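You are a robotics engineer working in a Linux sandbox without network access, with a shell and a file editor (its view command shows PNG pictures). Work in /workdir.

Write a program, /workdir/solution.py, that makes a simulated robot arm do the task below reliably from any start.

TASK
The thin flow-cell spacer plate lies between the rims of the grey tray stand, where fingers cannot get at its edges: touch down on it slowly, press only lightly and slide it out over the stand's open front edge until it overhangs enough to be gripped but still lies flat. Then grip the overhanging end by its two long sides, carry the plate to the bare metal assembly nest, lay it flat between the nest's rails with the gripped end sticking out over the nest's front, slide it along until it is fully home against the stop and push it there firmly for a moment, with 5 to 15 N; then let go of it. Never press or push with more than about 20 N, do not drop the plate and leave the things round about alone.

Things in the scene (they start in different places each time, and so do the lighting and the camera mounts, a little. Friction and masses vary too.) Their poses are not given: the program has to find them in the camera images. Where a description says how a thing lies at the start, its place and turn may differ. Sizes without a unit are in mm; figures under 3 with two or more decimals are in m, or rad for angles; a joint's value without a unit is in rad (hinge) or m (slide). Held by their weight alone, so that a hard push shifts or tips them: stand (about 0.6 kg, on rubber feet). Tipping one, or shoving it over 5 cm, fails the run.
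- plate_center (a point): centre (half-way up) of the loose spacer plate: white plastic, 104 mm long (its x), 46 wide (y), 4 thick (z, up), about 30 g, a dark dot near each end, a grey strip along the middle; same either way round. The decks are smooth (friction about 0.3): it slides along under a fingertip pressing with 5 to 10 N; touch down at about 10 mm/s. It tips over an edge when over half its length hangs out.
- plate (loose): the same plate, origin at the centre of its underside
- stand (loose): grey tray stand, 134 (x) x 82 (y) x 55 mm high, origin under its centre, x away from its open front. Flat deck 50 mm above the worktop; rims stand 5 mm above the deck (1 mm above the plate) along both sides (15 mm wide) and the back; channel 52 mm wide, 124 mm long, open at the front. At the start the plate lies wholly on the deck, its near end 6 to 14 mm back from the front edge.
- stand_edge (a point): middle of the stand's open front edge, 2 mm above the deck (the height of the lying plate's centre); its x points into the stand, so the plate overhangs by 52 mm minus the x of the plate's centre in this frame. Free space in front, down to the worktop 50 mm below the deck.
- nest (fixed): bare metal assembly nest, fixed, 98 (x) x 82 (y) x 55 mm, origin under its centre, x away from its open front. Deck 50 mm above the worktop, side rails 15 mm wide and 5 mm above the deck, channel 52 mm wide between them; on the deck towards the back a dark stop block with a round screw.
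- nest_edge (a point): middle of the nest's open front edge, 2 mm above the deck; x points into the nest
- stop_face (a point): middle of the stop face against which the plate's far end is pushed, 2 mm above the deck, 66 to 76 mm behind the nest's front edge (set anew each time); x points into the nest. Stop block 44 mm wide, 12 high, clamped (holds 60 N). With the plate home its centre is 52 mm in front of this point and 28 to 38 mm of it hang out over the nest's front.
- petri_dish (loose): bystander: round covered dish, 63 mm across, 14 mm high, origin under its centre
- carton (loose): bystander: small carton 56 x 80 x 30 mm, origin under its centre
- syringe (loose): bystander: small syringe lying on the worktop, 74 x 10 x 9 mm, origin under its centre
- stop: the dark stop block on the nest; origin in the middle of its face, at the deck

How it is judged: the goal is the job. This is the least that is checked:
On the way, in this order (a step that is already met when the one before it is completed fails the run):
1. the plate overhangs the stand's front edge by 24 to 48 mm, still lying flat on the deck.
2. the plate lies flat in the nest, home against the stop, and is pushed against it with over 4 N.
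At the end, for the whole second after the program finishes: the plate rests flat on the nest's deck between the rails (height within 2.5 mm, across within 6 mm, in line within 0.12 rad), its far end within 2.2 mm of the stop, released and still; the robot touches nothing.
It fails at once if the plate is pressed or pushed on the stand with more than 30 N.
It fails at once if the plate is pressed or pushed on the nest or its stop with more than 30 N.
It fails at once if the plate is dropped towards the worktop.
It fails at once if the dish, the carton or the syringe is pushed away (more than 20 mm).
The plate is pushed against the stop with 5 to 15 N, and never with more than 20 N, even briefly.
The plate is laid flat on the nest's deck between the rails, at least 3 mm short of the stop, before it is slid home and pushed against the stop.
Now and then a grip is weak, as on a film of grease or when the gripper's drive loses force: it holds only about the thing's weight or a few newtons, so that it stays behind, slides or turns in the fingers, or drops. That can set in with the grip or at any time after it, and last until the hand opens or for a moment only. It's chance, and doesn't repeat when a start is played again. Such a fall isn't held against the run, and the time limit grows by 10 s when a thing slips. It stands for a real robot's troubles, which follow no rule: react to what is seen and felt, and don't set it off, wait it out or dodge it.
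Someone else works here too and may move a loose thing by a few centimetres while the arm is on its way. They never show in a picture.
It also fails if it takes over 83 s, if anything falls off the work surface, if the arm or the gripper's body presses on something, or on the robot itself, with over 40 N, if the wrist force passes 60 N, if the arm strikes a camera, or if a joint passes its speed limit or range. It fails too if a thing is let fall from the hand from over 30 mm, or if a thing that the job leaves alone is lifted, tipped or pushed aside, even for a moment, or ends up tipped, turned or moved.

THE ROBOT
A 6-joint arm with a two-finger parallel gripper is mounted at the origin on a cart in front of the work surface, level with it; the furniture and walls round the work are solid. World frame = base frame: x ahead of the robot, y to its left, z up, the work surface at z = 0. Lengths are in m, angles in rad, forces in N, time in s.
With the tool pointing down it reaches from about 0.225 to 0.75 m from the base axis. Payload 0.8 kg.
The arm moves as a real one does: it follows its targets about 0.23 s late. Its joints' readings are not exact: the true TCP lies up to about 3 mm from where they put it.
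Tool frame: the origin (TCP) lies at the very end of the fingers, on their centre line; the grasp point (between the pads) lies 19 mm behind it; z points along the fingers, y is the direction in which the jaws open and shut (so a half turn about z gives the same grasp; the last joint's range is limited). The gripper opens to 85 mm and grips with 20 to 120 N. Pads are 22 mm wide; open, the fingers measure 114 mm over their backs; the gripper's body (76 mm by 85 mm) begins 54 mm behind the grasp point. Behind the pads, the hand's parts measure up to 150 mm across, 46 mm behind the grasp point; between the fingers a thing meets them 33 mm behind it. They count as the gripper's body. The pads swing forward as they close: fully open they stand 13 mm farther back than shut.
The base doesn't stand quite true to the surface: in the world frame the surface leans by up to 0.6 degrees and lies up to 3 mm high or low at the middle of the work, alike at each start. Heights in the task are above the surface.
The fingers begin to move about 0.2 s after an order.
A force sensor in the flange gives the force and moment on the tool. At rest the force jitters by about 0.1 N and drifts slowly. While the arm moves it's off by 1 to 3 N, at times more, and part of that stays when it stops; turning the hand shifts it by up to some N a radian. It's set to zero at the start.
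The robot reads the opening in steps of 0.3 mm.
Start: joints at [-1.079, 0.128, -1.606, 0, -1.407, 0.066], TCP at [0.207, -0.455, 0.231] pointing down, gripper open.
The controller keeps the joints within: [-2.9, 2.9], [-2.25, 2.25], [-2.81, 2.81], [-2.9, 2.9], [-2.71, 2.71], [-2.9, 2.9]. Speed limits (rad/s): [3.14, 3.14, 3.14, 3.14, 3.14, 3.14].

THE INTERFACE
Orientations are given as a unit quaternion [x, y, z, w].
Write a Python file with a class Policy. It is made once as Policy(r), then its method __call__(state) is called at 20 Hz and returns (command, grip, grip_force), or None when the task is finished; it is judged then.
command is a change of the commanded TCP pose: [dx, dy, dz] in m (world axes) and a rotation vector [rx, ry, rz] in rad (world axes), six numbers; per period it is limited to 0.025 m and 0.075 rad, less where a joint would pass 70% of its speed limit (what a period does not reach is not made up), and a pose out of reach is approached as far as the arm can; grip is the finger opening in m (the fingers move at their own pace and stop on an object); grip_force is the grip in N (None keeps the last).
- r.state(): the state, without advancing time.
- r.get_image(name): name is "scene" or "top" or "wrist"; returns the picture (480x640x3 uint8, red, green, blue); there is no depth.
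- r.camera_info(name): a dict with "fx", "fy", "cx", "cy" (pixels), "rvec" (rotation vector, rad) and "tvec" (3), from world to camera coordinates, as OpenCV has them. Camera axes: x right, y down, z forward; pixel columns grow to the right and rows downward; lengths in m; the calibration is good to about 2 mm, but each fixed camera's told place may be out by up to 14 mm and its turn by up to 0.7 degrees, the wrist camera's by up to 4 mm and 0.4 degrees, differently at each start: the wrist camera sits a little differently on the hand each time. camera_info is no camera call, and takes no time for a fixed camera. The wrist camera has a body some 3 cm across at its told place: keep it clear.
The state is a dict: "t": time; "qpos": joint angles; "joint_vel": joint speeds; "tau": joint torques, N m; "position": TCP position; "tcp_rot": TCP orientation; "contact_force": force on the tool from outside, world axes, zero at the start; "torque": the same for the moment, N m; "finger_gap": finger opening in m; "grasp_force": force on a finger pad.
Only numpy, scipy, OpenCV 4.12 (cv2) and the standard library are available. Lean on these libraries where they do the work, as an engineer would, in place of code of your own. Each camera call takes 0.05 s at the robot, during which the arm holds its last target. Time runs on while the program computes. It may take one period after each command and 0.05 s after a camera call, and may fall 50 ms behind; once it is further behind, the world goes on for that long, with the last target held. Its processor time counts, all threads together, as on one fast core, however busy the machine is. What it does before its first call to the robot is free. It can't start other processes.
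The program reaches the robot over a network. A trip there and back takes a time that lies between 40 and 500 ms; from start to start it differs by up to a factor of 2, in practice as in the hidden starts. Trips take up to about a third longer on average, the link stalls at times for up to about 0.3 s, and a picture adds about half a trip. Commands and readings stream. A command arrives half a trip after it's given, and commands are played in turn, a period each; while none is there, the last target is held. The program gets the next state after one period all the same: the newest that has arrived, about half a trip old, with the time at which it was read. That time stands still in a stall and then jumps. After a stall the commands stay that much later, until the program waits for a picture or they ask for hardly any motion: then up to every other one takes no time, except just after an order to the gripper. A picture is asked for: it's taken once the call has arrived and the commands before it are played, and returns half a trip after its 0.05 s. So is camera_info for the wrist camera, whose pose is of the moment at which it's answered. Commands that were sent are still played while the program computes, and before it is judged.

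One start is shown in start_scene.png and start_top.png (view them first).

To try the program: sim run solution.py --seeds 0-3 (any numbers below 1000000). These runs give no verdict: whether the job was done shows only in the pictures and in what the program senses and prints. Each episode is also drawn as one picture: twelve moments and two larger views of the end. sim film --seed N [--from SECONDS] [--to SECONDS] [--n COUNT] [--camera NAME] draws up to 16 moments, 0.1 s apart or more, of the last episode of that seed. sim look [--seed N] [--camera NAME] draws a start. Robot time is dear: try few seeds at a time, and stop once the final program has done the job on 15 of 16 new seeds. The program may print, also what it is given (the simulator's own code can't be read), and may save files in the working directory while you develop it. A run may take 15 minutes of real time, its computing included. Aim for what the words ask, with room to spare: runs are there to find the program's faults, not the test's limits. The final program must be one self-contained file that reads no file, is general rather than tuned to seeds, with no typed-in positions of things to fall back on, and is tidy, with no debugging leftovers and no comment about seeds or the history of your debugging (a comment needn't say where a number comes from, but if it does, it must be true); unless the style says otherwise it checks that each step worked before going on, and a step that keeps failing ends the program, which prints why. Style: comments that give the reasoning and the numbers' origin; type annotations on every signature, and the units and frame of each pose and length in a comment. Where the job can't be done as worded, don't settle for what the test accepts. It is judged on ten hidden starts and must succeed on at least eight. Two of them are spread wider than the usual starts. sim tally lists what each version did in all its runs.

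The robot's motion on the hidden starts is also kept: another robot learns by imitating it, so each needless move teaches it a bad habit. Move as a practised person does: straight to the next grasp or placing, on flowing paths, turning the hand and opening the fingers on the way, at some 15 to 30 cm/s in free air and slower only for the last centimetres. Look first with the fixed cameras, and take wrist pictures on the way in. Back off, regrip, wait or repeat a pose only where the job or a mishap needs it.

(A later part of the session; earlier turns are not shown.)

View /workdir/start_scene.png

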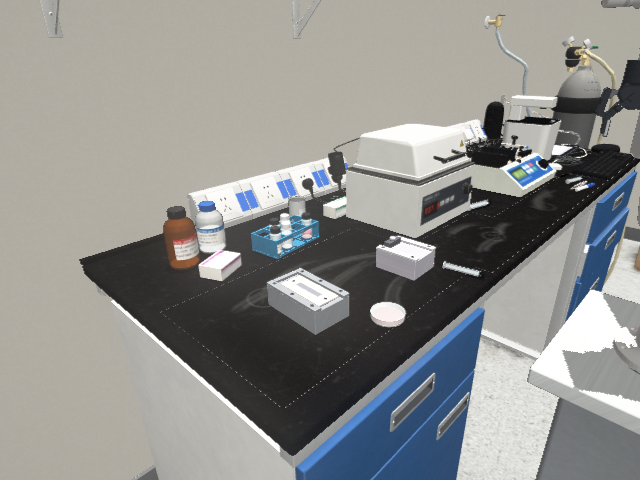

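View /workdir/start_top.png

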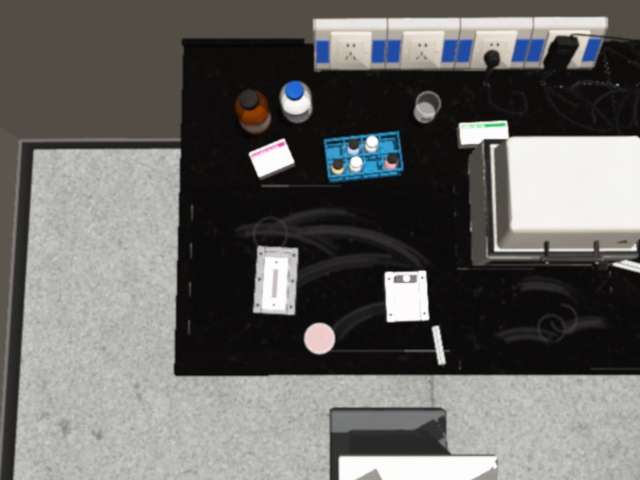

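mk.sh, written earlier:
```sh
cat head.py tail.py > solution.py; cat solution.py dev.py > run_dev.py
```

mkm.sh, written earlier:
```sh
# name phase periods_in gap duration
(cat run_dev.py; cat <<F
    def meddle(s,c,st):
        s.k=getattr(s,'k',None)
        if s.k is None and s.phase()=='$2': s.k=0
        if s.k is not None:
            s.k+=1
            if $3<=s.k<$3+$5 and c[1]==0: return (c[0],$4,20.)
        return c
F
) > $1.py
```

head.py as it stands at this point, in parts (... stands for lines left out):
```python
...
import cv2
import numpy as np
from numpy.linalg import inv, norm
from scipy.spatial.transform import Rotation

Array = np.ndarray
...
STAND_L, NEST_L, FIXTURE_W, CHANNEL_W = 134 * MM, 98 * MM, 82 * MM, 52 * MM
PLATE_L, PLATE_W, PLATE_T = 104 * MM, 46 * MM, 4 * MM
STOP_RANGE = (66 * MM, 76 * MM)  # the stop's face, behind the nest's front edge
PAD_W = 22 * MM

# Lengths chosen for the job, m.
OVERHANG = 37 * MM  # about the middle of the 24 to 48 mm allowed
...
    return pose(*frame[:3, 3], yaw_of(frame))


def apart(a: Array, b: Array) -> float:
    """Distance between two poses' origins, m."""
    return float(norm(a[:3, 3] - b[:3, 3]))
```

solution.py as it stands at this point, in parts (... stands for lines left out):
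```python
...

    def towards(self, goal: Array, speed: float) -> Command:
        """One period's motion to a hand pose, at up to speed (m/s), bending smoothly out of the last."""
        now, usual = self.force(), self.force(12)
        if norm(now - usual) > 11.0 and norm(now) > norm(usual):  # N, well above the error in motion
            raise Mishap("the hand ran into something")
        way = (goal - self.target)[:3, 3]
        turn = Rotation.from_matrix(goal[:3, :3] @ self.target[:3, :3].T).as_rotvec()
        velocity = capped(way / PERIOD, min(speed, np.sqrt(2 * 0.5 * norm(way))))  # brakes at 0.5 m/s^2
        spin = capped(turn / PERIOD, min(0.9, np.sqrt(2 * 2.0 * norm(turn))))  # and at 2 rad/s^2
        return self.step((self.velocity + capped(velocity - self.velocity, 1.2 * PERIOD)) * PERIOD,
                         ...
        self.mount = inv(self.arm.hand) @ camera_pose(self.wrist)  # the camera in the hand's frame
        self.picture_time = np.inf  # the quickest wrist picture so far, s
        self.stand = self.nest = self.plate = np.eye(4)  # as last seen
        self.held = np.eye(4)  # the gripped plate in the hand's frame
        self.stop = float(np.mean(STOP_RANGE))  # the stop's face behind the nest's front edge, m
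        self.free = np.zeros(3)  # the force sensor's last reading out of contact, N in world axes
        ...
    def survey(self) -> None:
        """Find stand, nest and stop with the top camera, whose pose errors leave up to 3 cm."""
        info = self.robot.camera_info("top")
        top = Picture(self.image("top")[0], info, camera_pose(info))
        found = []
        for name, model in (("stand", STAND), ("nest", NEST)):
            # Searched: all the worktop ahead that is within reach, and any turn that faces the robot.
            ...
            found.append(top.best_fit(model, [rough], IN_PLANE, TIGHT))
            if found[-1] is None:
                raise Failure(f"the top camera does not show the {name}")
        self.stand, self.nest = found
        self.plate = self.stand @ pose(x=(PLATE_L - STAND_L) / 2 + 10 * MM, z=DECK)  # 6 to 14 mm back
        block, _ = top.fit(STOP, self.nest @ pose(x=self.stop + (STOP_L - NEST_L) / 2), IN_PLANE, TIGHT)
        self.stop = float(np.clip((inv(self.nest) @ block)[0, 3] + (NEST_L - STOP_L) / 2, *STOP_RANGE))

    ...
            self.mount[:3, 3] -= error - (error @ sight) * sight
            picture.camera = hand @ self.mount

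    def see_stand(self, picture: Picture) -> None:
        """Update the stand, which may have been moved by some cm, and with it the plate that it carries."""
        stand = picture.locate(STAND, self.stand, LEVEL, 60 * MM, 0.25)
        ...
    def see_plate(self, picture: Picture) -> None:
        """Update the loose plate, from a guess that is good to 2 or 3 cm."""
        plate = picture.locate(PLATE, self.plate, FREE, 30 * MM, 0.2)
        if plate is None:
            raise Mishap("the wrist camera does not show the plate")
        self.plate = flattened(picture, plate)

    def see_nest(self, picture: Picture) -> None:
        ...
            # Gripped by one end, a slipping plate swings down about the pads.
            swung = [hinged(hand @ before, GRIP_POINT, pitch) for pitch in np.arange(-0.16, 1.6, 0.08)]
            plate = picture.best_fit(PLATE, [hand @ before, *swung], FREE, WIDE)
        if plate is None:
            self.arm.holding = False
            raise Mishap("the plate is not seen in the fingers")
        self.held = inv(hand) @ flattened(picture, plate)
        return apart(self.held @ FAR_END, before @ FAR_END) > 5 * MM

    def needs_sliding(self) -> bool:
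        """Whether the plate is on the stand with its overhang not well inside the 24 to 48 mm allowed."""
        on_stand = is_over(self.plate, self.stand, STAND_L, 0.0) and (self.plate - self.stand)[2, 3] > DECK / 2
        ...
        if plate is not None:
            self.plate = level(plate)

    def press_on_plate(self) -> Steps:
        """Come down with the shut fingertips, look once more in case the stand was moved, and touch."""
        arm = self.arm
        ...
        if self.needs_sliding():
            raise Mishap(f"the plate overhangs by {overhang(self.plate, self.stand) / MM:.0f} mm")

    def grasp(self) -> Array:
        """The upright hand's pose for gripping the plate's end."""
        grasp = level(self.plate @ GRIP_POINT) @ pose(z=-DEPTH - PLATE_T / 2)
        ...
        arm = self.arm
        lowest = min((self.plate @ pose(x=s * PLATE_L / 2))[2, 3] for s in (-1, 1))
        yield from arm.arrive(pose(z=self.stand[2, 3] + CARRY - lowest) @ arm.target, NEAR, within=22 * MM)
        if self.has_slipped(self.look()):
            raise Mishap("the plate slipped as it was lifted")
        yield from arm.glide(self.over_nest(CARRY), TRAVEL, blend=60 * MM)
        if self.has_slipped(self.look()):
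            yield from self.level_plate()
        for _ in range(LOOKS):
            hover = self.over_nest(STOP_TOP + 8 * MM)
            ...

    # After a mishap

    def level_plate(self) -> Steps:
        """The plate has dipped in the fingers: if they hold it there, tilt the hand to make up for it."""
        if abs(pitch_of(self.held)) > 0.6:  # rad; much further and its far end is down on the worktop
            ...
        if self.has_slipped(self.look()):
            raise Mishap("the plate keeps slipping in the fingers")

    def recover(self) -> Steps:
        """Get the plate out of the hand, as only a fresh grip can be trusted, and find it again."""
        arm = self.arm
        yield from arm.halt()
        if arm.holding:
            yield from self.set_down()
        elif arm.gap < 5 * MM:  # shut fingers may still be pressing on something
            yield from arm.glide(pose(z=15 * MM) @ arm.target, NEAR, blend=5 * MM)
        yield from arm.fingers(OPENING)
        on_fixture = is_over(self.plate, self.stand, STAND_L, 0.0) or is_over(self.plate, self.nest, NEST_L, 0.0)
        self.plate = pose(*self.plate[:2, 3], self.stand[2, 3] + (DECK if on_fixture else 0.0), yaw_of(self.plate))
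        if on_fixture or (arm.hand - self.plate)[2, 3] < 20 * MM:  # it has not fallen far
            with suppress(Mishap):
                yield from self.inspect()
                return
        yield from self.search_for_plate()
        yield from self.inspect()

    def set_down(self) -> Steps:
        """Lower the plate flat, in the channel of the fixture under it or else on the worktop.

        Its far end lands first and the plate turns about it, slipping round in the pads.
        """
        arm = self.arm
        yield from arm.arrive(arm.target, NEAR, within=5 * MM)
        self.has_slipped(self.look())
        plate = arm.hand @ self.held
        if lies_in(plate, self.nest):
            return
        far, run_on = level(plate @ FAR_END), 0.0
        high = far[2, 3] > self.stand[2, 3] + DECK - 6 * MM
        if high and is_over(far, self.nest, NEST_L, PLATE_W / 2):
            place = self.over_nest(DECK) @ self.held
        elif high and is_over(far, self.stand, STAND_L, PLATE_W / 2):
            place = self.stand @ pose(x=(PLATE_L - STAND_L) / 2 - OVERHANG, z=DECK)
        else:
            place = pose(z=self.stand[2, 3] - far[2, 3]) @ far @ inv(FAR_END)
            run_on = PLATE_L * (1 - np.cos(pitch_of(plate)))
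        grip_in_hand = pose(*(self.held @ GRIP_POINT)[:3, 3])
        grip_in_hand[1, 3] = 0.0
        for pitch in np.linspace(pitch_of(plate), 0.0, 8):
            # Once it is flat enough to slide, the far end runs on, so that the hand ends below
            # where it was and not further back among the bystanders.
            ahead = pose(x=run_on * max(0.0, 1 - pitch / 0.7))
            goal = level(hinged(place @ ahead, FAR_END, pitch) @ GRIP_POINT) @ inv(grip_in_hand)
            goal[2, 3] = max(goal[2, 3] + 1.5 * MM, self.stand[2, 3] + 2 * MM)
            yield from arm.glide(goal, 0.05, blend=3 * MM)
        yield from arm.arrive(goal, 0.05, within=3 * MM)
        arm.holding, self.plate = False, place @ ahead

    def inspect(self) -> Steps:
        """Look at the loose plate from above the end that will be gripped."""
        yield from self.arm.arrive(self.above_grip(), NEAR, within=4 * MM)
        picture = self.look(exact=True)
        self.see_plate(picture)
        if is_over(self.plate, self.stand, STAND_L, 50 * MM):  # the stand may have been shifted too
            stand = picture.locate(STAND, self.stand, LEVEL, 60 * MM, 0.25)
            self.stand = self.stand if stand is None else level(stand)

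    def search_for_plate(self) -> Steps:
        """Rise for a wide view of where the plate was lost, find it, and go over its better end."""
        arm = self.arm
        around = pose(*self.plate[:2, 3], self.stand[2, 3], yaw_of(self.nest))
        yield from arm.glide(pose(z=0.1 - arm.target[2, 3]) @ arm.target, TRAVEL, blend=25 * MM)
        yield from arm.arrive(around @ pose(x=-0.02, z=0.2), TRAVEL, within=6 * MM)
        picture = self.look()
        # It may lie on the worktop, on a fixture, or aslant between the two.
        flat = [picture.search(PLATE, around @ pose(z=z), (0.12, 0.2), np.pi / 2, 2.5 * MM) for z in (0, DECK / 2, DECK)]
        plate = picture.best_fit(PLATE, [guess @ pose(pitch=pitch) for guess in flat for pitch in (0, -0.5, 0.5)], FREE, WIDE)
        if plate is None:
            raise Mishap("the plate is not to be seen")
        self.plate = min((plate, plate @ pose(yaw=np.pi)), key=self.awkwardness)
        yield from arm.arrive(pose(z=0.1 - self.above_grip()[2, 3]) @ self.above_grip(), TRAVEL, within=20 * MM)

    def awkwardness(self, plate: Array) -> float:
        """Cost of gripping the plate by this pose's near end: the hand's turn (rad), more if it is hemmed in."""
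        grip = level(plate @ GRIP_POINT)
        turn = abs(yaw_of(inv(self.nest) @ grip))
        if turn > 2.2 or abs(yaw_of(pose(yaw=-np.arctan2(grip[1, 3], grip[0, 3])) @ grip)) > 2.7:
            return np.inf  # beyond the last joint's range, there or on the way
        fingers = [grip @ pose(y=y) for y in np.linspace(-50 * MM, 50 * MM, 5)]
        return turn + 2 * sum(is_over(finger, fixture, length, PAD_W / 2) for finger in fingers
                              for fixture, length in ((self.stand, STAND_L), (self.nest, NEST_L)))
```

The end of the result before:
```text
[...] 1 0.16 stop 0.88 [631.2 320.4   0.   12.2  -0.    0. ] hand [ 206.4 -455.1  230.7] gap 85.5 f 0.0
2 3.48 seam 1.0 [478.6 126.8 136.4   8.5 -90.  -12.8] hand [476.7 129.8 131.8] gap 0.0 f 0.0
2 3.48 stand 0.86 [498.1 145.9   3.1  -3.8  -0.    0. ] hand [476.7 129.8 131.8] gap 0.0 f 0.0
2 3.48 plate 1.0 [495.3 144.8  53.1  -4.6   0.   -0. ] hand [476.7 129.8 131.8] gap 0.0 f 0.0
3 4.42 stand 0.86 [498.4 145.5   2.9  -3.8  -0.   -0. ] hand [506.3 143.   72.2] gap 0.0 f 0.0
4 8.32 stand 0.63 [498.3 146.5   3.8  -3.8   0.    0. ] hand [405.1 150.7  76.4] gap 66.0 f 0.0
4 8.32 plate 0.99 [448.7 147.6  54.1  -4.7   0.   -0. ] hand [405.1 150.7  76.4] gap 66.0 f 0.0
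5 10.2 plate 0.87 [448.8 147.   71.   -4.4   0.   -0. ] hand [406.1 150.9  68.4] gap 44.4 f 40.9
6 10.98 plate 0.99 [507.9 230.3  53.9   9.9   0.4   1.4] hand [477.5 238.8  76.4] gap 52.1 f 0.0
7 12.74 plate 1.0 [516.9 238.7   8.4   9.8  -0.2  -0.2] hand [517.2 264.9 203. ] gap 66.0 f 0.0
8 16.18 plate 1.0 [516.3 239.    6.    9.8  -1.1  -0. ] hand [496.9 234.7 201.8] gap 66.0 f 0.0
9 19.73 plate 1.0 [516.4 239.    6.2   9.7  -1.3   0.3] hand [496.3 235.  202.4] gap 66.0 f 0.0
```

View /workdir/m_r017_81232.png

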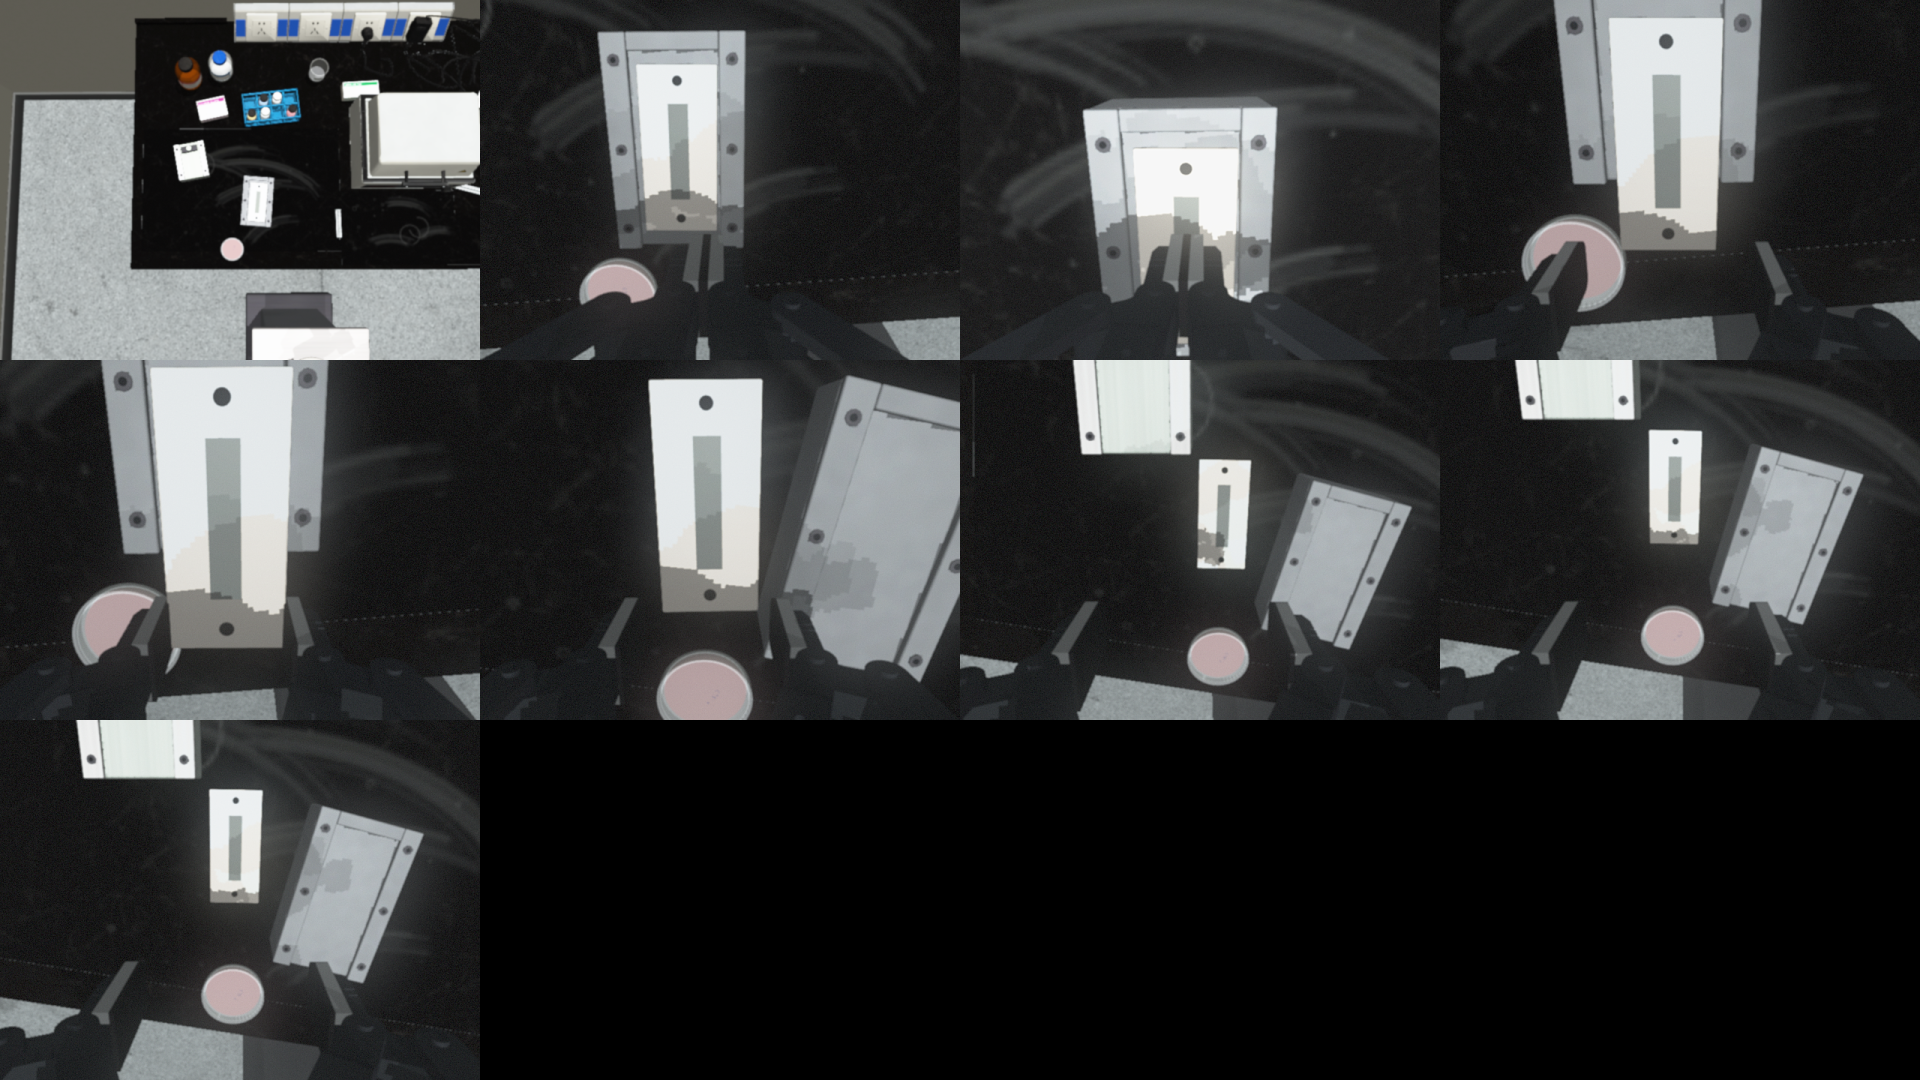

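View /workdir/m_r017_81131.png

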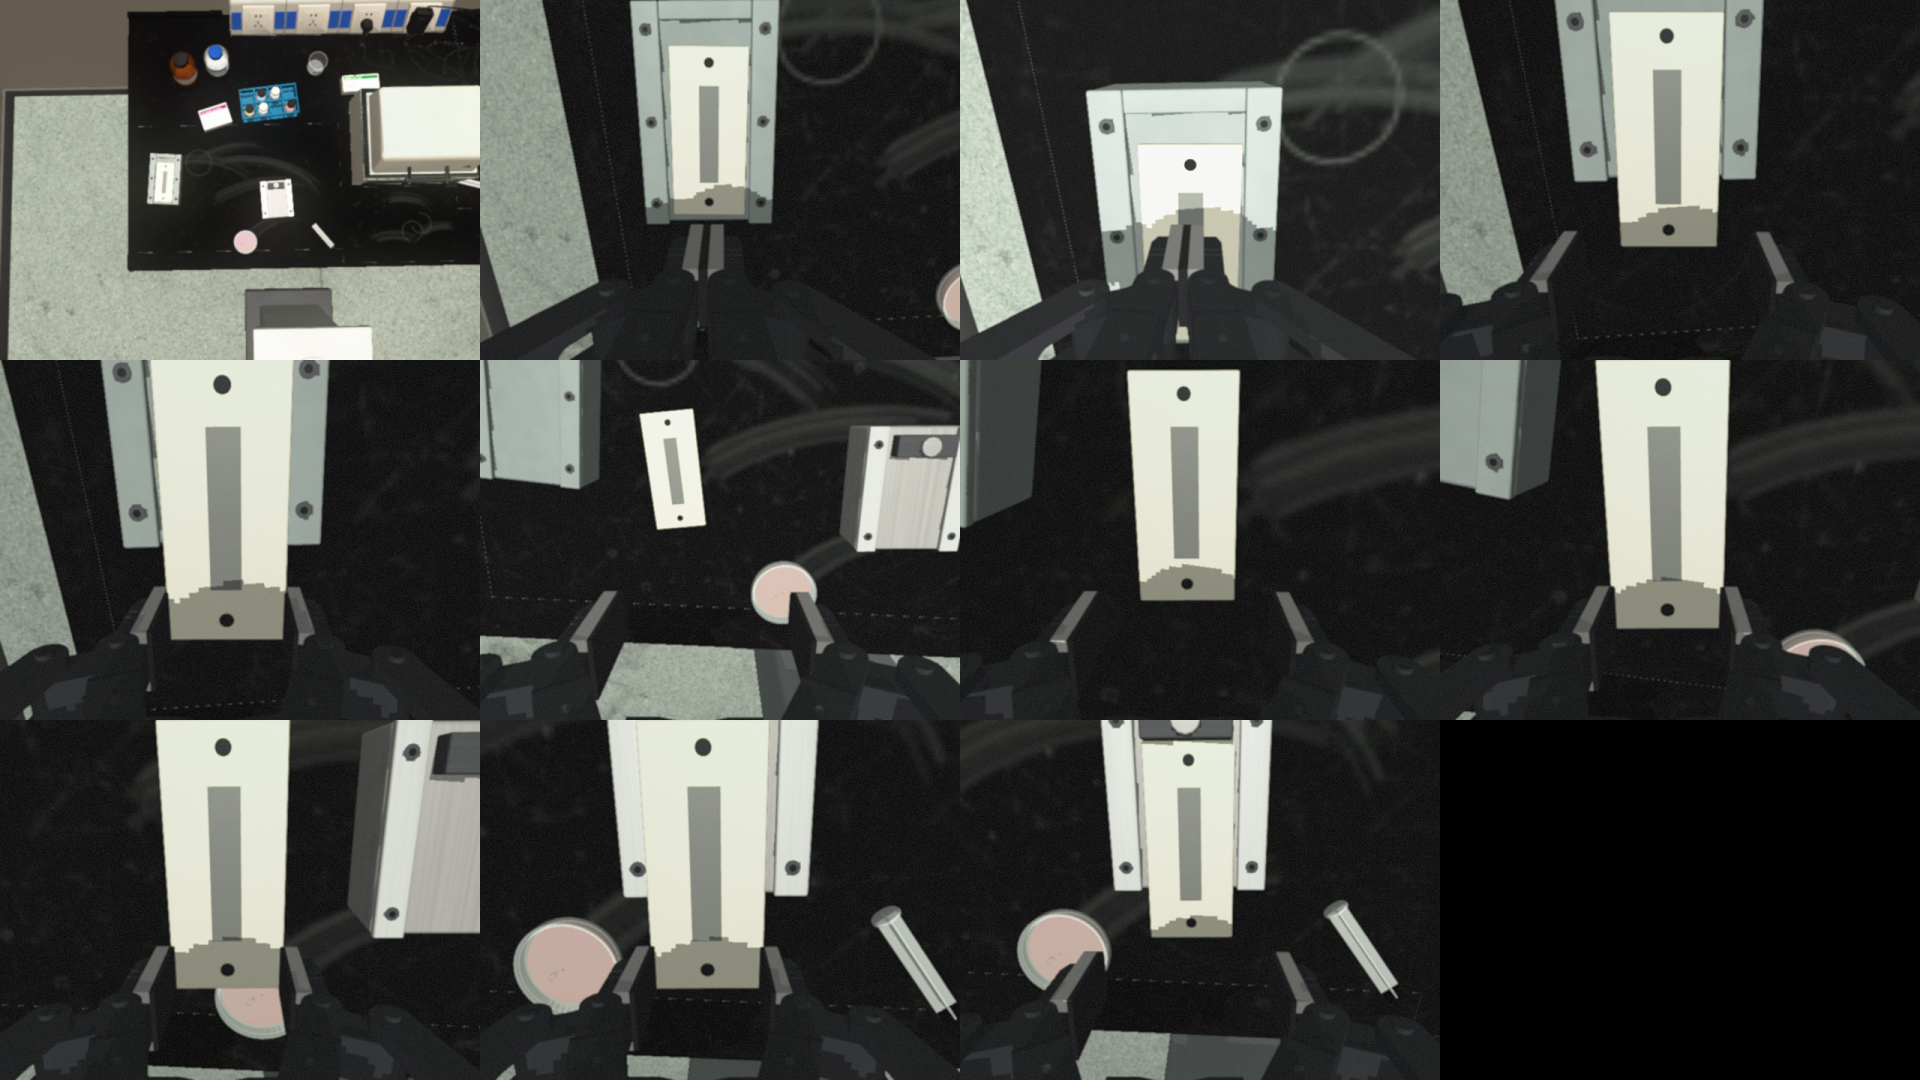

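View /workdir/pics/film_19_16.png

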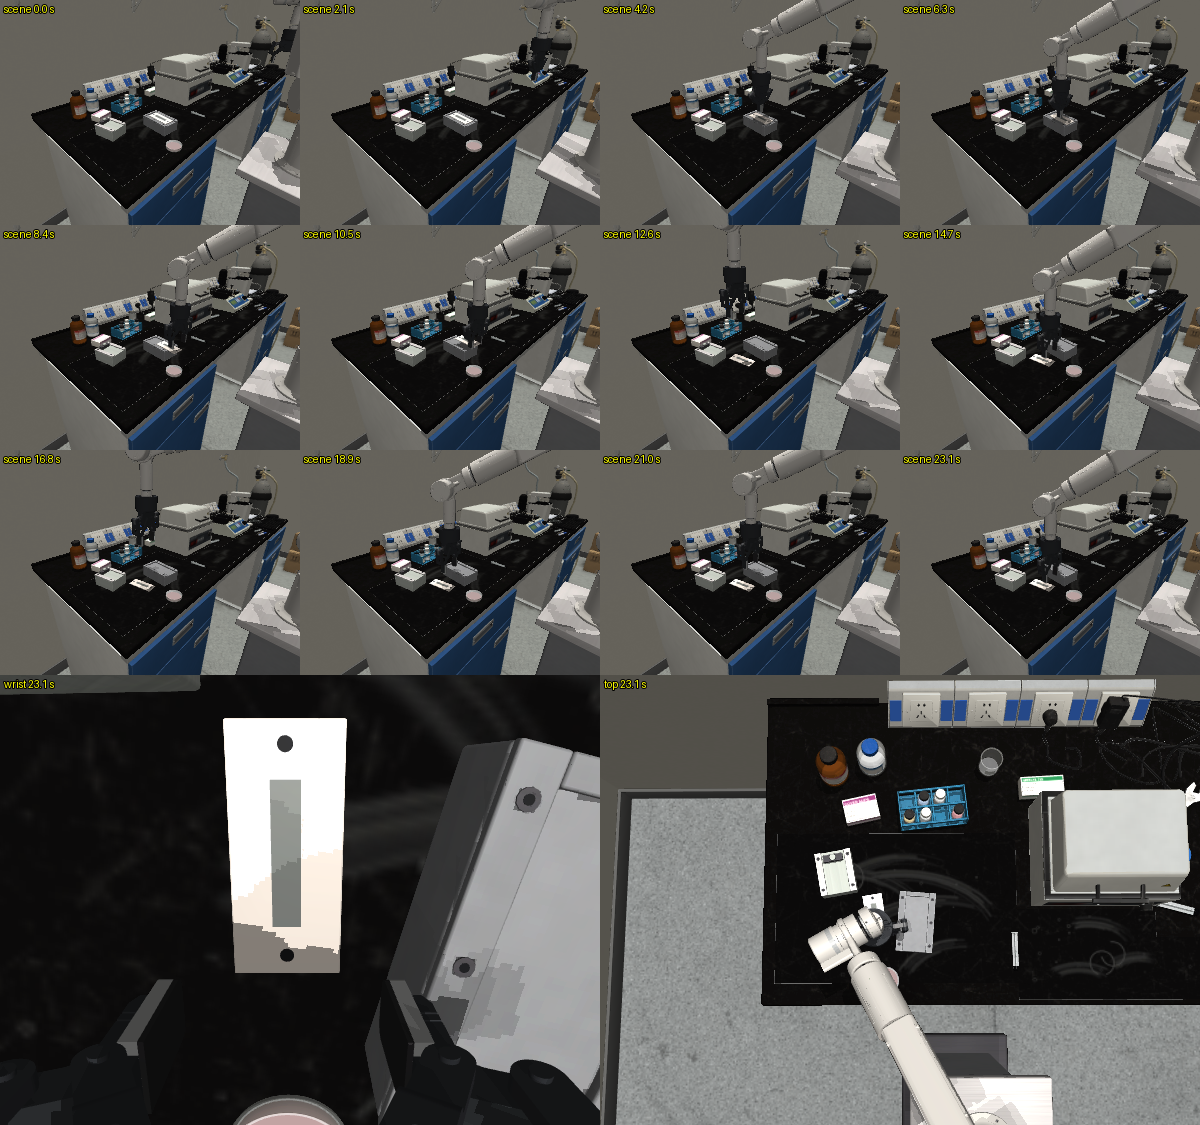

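```bash
cd /workdir; python3 - <<'E'
import pickle,glob,numpy as np
m=[]
for f in glob.glob('d/r0*'):
    log,_,_=pickle.load(open(f,'rb')); F=np.array([l['contact_force'] for l in log])
    m.append(max(np.linalg.norm(F[i]-np.median(F[i-11:i+1],0)) for i in range(12,len(F)) if any(k in log[i]['phase'] for k in('approach','carry/glide','grip/arrive','press_on_plate/arrive'))))
print(np.sort(m).round(1))
def sub(s,a,b):
    assert s.count(a)==1,(s.count(a),a); return s.replace(a,b)
h=open('head.py').read(); t=open('tail.py').read()
h=sub(h,'from scipy.spatial','from scipy.ndimage import maximum_filter\nfrom scipy.spatial')
h=sub(h,'''PAD_W = 22 * MM
''','')
t=sub(t,'''        now, usual = self.force(), self.force(12)
        if norm(now - usual) > 11.0 and norm(now) > norm(usual):  # N, well above the error in motion
            raise Mishap("the hand ran into something")
        way = (goal - self.target)[:3, 3]
''','''        now, usual = self.force(), self.force(12)
        resisted = (now - usual) @ (goal - self.hand)[:3, 3] < 0 and norm(now) > norm(usual)
        if resisted and norm(now - usual) > 9.0:  # N, well above the sensor's error in motion
            raise Mishap("the hand ran into something")
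        way = (goal - self.target)[:3, 3]
''')
# split the touch and the drag out of slide_out
a=t.index('    def press_on_plate'); b=t.index('    def grasp(')
t=t[:a]+'''    def hover_over_plate(self) -> Steps:
        """Come down with the shut fingertips and look once more, as the stand may have been moved.

        Returns the hand's pose at which they would touch the plate.
        """
        arm = self.arm
        arm.opening = 0.0
        tip = pose(x=PRESS_AT, z=PLATE_T)  # plate frame
        for _ in range(LOOKS):
            # 12 mm up, the fingertips clear the rims despite the camera's remaining error in height.
            hover = level(self.plate) @ tip @ pose(z=12 * MM)
            yield from arm.arrive(hover, NEAR, within=12 * MM)
            picture = self.look(exact=True)
            picture.crop_below(picture.camera @ inv(self.mount) @ TIPS_FRAME)
            self.see_stand(picture)
            spot = level(self.plate) @ tip
            if norm((spot - hover)[:2, 3]) < 8 * MM and arm.gap < 2 * MM:
                return spot
        raise Mishap("the stand does not keep still")

    def touch_plate(self, spot: Array) -> Steps:
        """Touch down slowly at this hand pose, give or take 8 mm in height."""
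        yield from self.arm.glide(spot @ pose(z=6 * MM), NEAR)
        self.free = yield from self.arm.touch_down(TOUCH, 2.0, spot[2, 3], 8 * MM)

    def drag(self, shift: Array) -> Steps:
        """Draw the touched plate along by a level shift (m, world) under a light press, and lift off."""
        arm = self.arm
        hand_end, target_end = (pose(*shift) @ start for start in (arm.hand, arm.target))
        # Take back the lead that the lag left, except 0.8 mm: the arm gives about 7 N per mm.
        yield arm.jump(UP * (LAG * TOUCH - 0.8 * MM))
        for period in range(round((2.0 + norm(shift) / SLIDE) / PERIOD)):
            if apart(arm.hand, hand_end) < 5 * MM:  # it covers the rest before the lift takes effect
                break
            felt = arm.force(3) - self.free
            if norm(felt) > 17.0:  # N; sliding takes a third of the press
                raise Mishap("the plate does not slide freely")
            # The press eases by about 4 N as the plate gets going, so until then it is fed.
            excess = felt[2] - PRESS if period * PERIOD > 0.6 else -2.5
            speed = min(SLIDE, norm(arm.velocity[:2]) + 0.2 * PERIOD)
            along = capped((target_end - arm.target)[:3, 3] * (1, 1, 0), speed * PERIOD)
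            yield arm.step(along + UP * max(excess, -5.0) * 0.25 * MM * PERIOD)
        self.plate = pose(*shift) @ self.plate
        yield from arm.glide(pose(z=25 * MM) @ arm.target, NEAR, blend=15 * MM)

    def slide_out(self) -> Steps:
        """Draw the plate over the stand's front edge, then check it on the way to its end."""
        arm = self.arm
        spot = yield from self.hover_over_plate()
        yield from self.touch_plate(spot)
        if lies_in(self.plate, self.stand):
            self.calibrate_by_touch(spot)
        yield from self.drag(-self.stand[:3, 0] * (OVERHANG - overhang(self.plate, self.stand)))
        arm.opening = OPENING
        yield from arm.arrive(self.above_grip(), NEAR, within=14 * MM)
        picture = self.look(exact=True)
        self.see_stand(picture)
        self.see_plate(picture)
        if self.needs_sliding():
            raise Mishap(f"the plate overhangs by {overhang(self.plate, self.stand) / MM:.0f} mm")

'''+t[b:]
t=sub(t,'''    def see_stand(''','''    def calibrate_by_touch(self, spot: Array) -> None:
        """Correct the camera along its line of sight: the fingertips have just met what it placed at spot."""
        error = self.sight() * (self.arm.hand - spot)[2, 3] / self.sight()[2]  # m, in the hand's frame
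        if norm(error) > 8 * MM:
            raise Mishap("touched something other than the plate")
        self.mount[:3, 3] += error
        correction = pose(*self.arm.hand[:3, :3] @ error)
        self.stand, self.plate = correction @ self.stand, correction @ self.plate
        self.nest[2, 3] = self.stand[2, 3]  # both are on the worktop

    def see_stand(''')
t=sub(t,'''        if plate is None:
            self.arm.holding = False
            raise Mishap("the plate is not seen in the fingers")
''','''        if plate is None:
            raise Mishap("the plate is not seen in the fingers")
''')
t=sub(t,'''        if self.has_slipped(self.look()):
            yield from self.level_plate()
''','''        # After a small dip the hand can tilt to make up for it, as long as the far end clears the rails.
        if self.has_slipped(self.look()) and (inv(self.nest) @ arm.hand @ self.held @ FAR_END)[2, 3] < STOP_TOP + 4 * MM:
            raise Mishap("the plate swung down in the fingers")
''')
t=sub(t,'''        top = Picture(self.image("top")[0], info, camera_pose(info))
''','''        self.top = top = Picture(self.image("top")[0], info, camera_pose(info))
''')
t=sub(t,'''        self.stand, self.nest = found
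''','''        self.stand, self.nest = found
        self.top_nest = self.nest.copy()
''')
t=sub(t,'''        self.held = np.eye(4)''','''        self.top: Picture  # the top camera's picture of the start
        self.top_nest = np.eye(4)  # the nest as that picture has it
        self.held = np.eye(4)''')
a=t.index('    def level_plate'); 
t=t[:a]+'''    def recover(self) -> Steps:
        """Get the plate out of the hand, as only a fresh grip can be trusted, and find it again."""
        arm = self.arm
        yield from arm.halt()
        if arm.holding:
            yield from self.set_down()
        elif arm.gap < 5 * MM or norm(arm.force() - self.free) > 9.0:  # it may be pressing on something
            yield from arm.glide(pose(z=15 * MM) @ arm.target, NEAR, blend=5 * MM)
        yield from arm.fingers(OPENING)
        if any(is_over(self.plate, fixture, length, 0.0) for fixture, length in self.fixtures()):
            self.plate = pose(*self.plate[:2, 3], self.stand[2, 3] + DECK, yaw_of(self.plate))
            with suppress(Mishap):
                yield from self.inspect()
                return
        yield from self.search_for_plate()
        if self.plate[2, 3] < self.stand[2, 3] + 0.8 * DECK:
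            yield from self.make_room()
        yield from self.come_over(self.above_grip())
        yield from self.inspect()

    def set_down(self) -> Steps:
        """Lay a plate that has turned in the fingers back on the stand if it is still there, or else in the nest.

        Its far end lands first, and the hand swings down about it while it turns back in the pads.
        """
        arm = self.arm
        yield from arm.arrive(arm.target, NEAR, within=5 * MM)
        self.has_slipped(self.look())
        if lies_in(arm.hand @ self.held, self.nest):
            return
        if self.far_end_is_on(self.stand, STAND_L):
            place = self.stand @ pose(x=(PLATE_L - STAND_L) / 2 - OVERHANG, z=DECK)
        else:
            if not self.far_end_is_on(self.nest, NEST_L):
                # High enough to clear everything even if the plate comes to hang straight down.
                high = self.nest[2, 3] + STOP_TOP + PLATE_L
                yield from arm.arrive(at_height(arm.target, high), NEAR, within=20 * MM)
                yield from arm.arrive(at_height(self.nest @ pose(x=-30 * MM), high), NEAR, within=4 * MM)
            picture = self.look(exact=True)
            self.has_slipped(picture)
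            self.see_nest(picture)
            place = self.over_nest(DECK) @ self.held
        plate = arm.hand @ self.held
        hand = inv(level(plate @ GRIP_POINT)) @ arm.hand  # relative to the gripped place
        arc = [level(hinged(place, FAR_END, pitch) @ GRIP_POINT) @ pose(z=1.5 * MM) @ hand
               for pitch in np.linspace(max(pitch_of(plate), 0.0), 0.0, 8)]
        yield from arm.arrive(at_height(arc[0], min(arm.hand[2, 3], arc[0][2, 3] + 18 * MM)), NEAR, within=8 * MM)
        for goal in arc:
            yield from arm.glide(goal, SLIDE, blend=3 * MM)
        yield from arm.arrive(arc[-1], SLIDE, within=3 * MM)
        arm.holding, self.plate = False, place

    def far_end_is_on(self, fixture: Array, length: float) -> bool:
        """Whether the held plate's far end is on or above the fixture of this length (m)."""
        far = self.arm.hand @ self.held @ FAR_END
        return is_over(far, fixture, length, PLATE_W / 2) and (far - fixture)[2, 3] > DECK - 6 * MM

    def come_over(self, goal: Array) -> Steps:
        """Go above a hand pose by way of a height that clears the fixtures."""
        arm, clear = self.arm, self.stand[2, 3] + CARRY + 20 * MM
        if arm.target[2, 3] < clear:
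            yield from arm.glide(at_height(arm.target, clear), TRAVEL, blend=20 * MM)
        yield from arm.arrive(at_height(goal, max(goal[2, 3], clear)), TRAVEL, within=12 * MM)

    def inspect(self) -> Steps:
        """Look at the loose plate from above the end that will be gripped."""
        yield from self.arm.arrive(self.above_grip(), NEAR, within=4 * MM)
        picture = self.look(exact=True)
        self.see_plate(picture)
        if is_over(self.plate, self.stand, STAND_L, 50 * MM):  # the stand may have been shifted too
            stand = picture.locate(STAND, self.stand, LEVEL, 60 * MM, 0.25)
            self.stand = self.stand if stand is None else level(stand)

    def search_for_plate(self) -> Steps:
        """Find the plate in a wide view of where it was lost, or else of the fixtures' fronts."""
        for place in (self.plate, self.stand @ pose(x=-STAND_L / 2), self.nest @ pose(x=-NEST_L / 2)):
            around = pose(*place[:2, 3], self.stand[2, 3], yaw_of(self.nest))
            yield from self.come_over(around @ pose(x=-0.02, z=0.2))
            picture = self.look(exact=True)
            # It may lie on the worktop, on a fixture, or aslant between the two.
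            flat = [picture.search(PLATE, around @ pose(z=z), (0.12, 0.2), np.pi / 2, 2.5 * MM)
                    for z in (0.0, DECK / 2, DECK)]
            guesses = [guess @ pose(pitch=pitch) for guess in flat for pitch in (0.0, -0.5, 0.5)]
            plate = picture.best_fit(PLATE, guesses, FREE, WIDE)
            if plate is not None:
                self.plate = plate
                with suppress(Mishap):  # the nest need not be in view
                    self.see_nest(picture)
                return
        raise Failure("the plate is nowhere to be seen")

    def make_room(self) -> Steps:
        """Choose the fallen plate's end to grip, and drag it into the open if the fingers do not fit round it."""
        self.plate, shift = self.way_out()
        if norm(shift) > 0:
            # With the jaws' axis along the plate, the shut fingers fit wherever the plate does.
            spot = min((level(self.plate) @ pose(z=PLATE_T, yaw=s * np.pi / 2) for s in (-1, 1)), key=twist)
            self.arm.opening = 0.0
            yield from self.come_over(spot)
            yield from self.touch_plate(spot)
            yield from self.drag(shift)
            yield from self.come_over(self.arm.target)
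            self.arm.opening = OPENING

    def way_out(self) -> tuple[Array, Array]:
        """The fallen plate, its near end being the one to grip, and the least shift (m, world) that frees that end."""
        cell, half = 3 * MM, 80
        frame = at_height(level(self.plate), self.nest[2, 3])
        x, y = np.meshgrid(*2 * [np.arange(-half, half + 1) * cell])
        grid = np.dstack([x, y, np.zeros_like(x), np.ones_like(x)])  # a map in the plate's frame

        def near(things: Array, length: float, width: float) -> Array:
            """Where on the map a box of this size (m) would meet the things."""
            return maximum_filter(things, size=(round(width / cell) | 1, round(length / cell) | 1))

        fixtures = np.any([(np.abs(grid @ (inv(fixture) @ frame)[:2].T) < (length / 2, FIXTURE_W / 2)).all(axis=2)
                           for fixture, length in self.fixtures()], axis=0)
        # Whatever else was bright on the black worktop at the start is a bystander, or the floor.
        bright = self.top.plan(self.top_nest @ inv(self.nest) @ frame, (half, half), cell) > 110
        others = bright & ~near(fixtures, 40 * MM, 40 * MM)
        no_way = near(fixtures, PLATE_L, PLATE_W) | near(others, PLATE_L + 10 * MM, PLATE_W + 10 * MM)
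        # The open hand is about 134 mm across at the fixtures' height and 100 mm at its tips.
        # A plate that is dragged anyway gets some more room.
        no_grip = [near(fixtures, 44 * MM + spare, 134 * MM + spare) | near(others, 28 * MM + spare, 100 * MM + spare)
                   for spare in (0.0, 16 * MM)]
        longest = 0.15 if tilt_of(self.plate) < 0.25 else cell  # a leaning plate cannot be dragged
        options = []
        for end in (pose(), pose(yaw=np.pi)):
            turn = abs(yaw_of(inv(self.nest) @ frame @ end))
            if turn > 2.2 or twist(frame @ end) > 2.6:  # the last joint's range, there or on the way
                continue
            for heading in np.linspace(0, 2 * np.pi, 24, endpoint=False):
                for distance in np.arange(0, longest, cell):
                    shift = pose(yaw=heading)[:3, 0] * distance
                    centre, grip = (tuple(np.rint(place[1::-1] / cell + half).astype(int))
                                    for place in (shift, shift + (end @ GRIP_POINT)[:3, 3]))
                    if distance > 2 * cell and no_way[centre]:
                        break
                    if not no_grip[int(distance > 0)][grip]:
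                        effort = distance + 0.03 * turn + (0.1 if distance else 0.0)  # in m of dragging
                        options.append((effort, self.plate @ end, frame[:3, :3] @ shift))
                        break
        if not options:
            raise Failure("the fallen plate cannot be reached without disturbing other things")
        return min(options, key=lambda option: option[0])[1:]
'''
t=sub(t,'''    def needs_sliding''','''    def fixtures(self) -> list[tuple[Array, float]]:
        """Stand and nest, each with its length (m)."""
        return [(self.stand, STAND_L), (self.nest, NEST_L)]

    def needs_sliding''')
h=sub(h,'''def apart(''','''def at_height(frame: Array, z: float) -> Array:
    """The frame moved straight up or down to this height, m."""
    return pose(z=z - frame[2, 3]) @ frame


def twist(hand: Array) -> float:
    """How far the last joint is from its middle at this upright hand pose, rad."""
    return abs(yaw_of(pose(yaw=-np.arctan2(hand[1, 3], hand[0, 3])) @ hand))


def apart(''')
open('head.py','w').write(h); open('tail.py','w').write(t)
E
sh mk.sh; sh mkm.sh m_drop carry/glide 8 0.052 4; sh mkm.sh m_swing carry/glide 4 0.0462 24; sim run m_drop.py --seeds 16;  sim run m_swing.py --seeds 19-20
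```

```text
[3.3 3.4 3.6 3.6 3.6 3.7 3.8 3.8 3.9 4.3 4.4 4.5 4.6 4.6 4.9 5.1 5.8 6.4]
seed 16: ran (32.22 s, 0.78 s of it while the program computed)
  peaks (forces smoothed over 0.04 s; joint_speed as a share of its limit): {'wrist_N': 12.49, 'joint_speed': 0.29}
  printed:
    Try 1: the plate swung down in the fingers.
    Try 2: the plate slipped out of the fingers.
    final True 0.07290868968608769 0.0728565518434712 0.07115067092699087
    The plate is home.
    d/r020_66121.pkl
seed 16 drawn, picture: /workdir/pics/film_21_16.png
1 run
seed 19: ran (14.54 s, 0.72 s of it while the program computed)
  peaks (forces smoothed over 0.04 s; joint_speed as a share of its limit): {'wrist_N': 10.28, 'joint_speed': 0.2}
  printed:
    Try 1: the plate is not seen in the fingers.
    Try 2: the plate slipped out of the fingers.
    Giving up: the fallen plate cannot be reached without disturbing other things.
    d/r021_94613.pkl
seed 20: ran (17.0 s, 0.95 s of it while the program computed)
  peaks (forces smoothed over 0.04 s; joint_speed as a share of its limit): {'wrist_N': 8.34, 'joint_speed': 0.21}
  printed:
    Try 1: the plate slipped as it was lifted.
    Try 2: the plate slipped out of the fingers.
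    Try 3: the plate is not seen in the fingers.
    Try 4: the plate is not seen in the fingers.
    Try 5: the plate is not seen in the fingers.
    Try 6: the plate is not seen in the fingers.
    Try 7: the plate is not seen in the fingers.
    Try 8: the plate is not seen in the fingers.
    Try 9: the plate is not seen in the fingers.
    Giving up: 9 tries have failed.
    d/r021_94640.pkl
seed 19 drawn, picture: /workdir/pics/film_23_19.png
seed 20 drawn, picture: /workdir/pics/film_23_20.png
2 run
```

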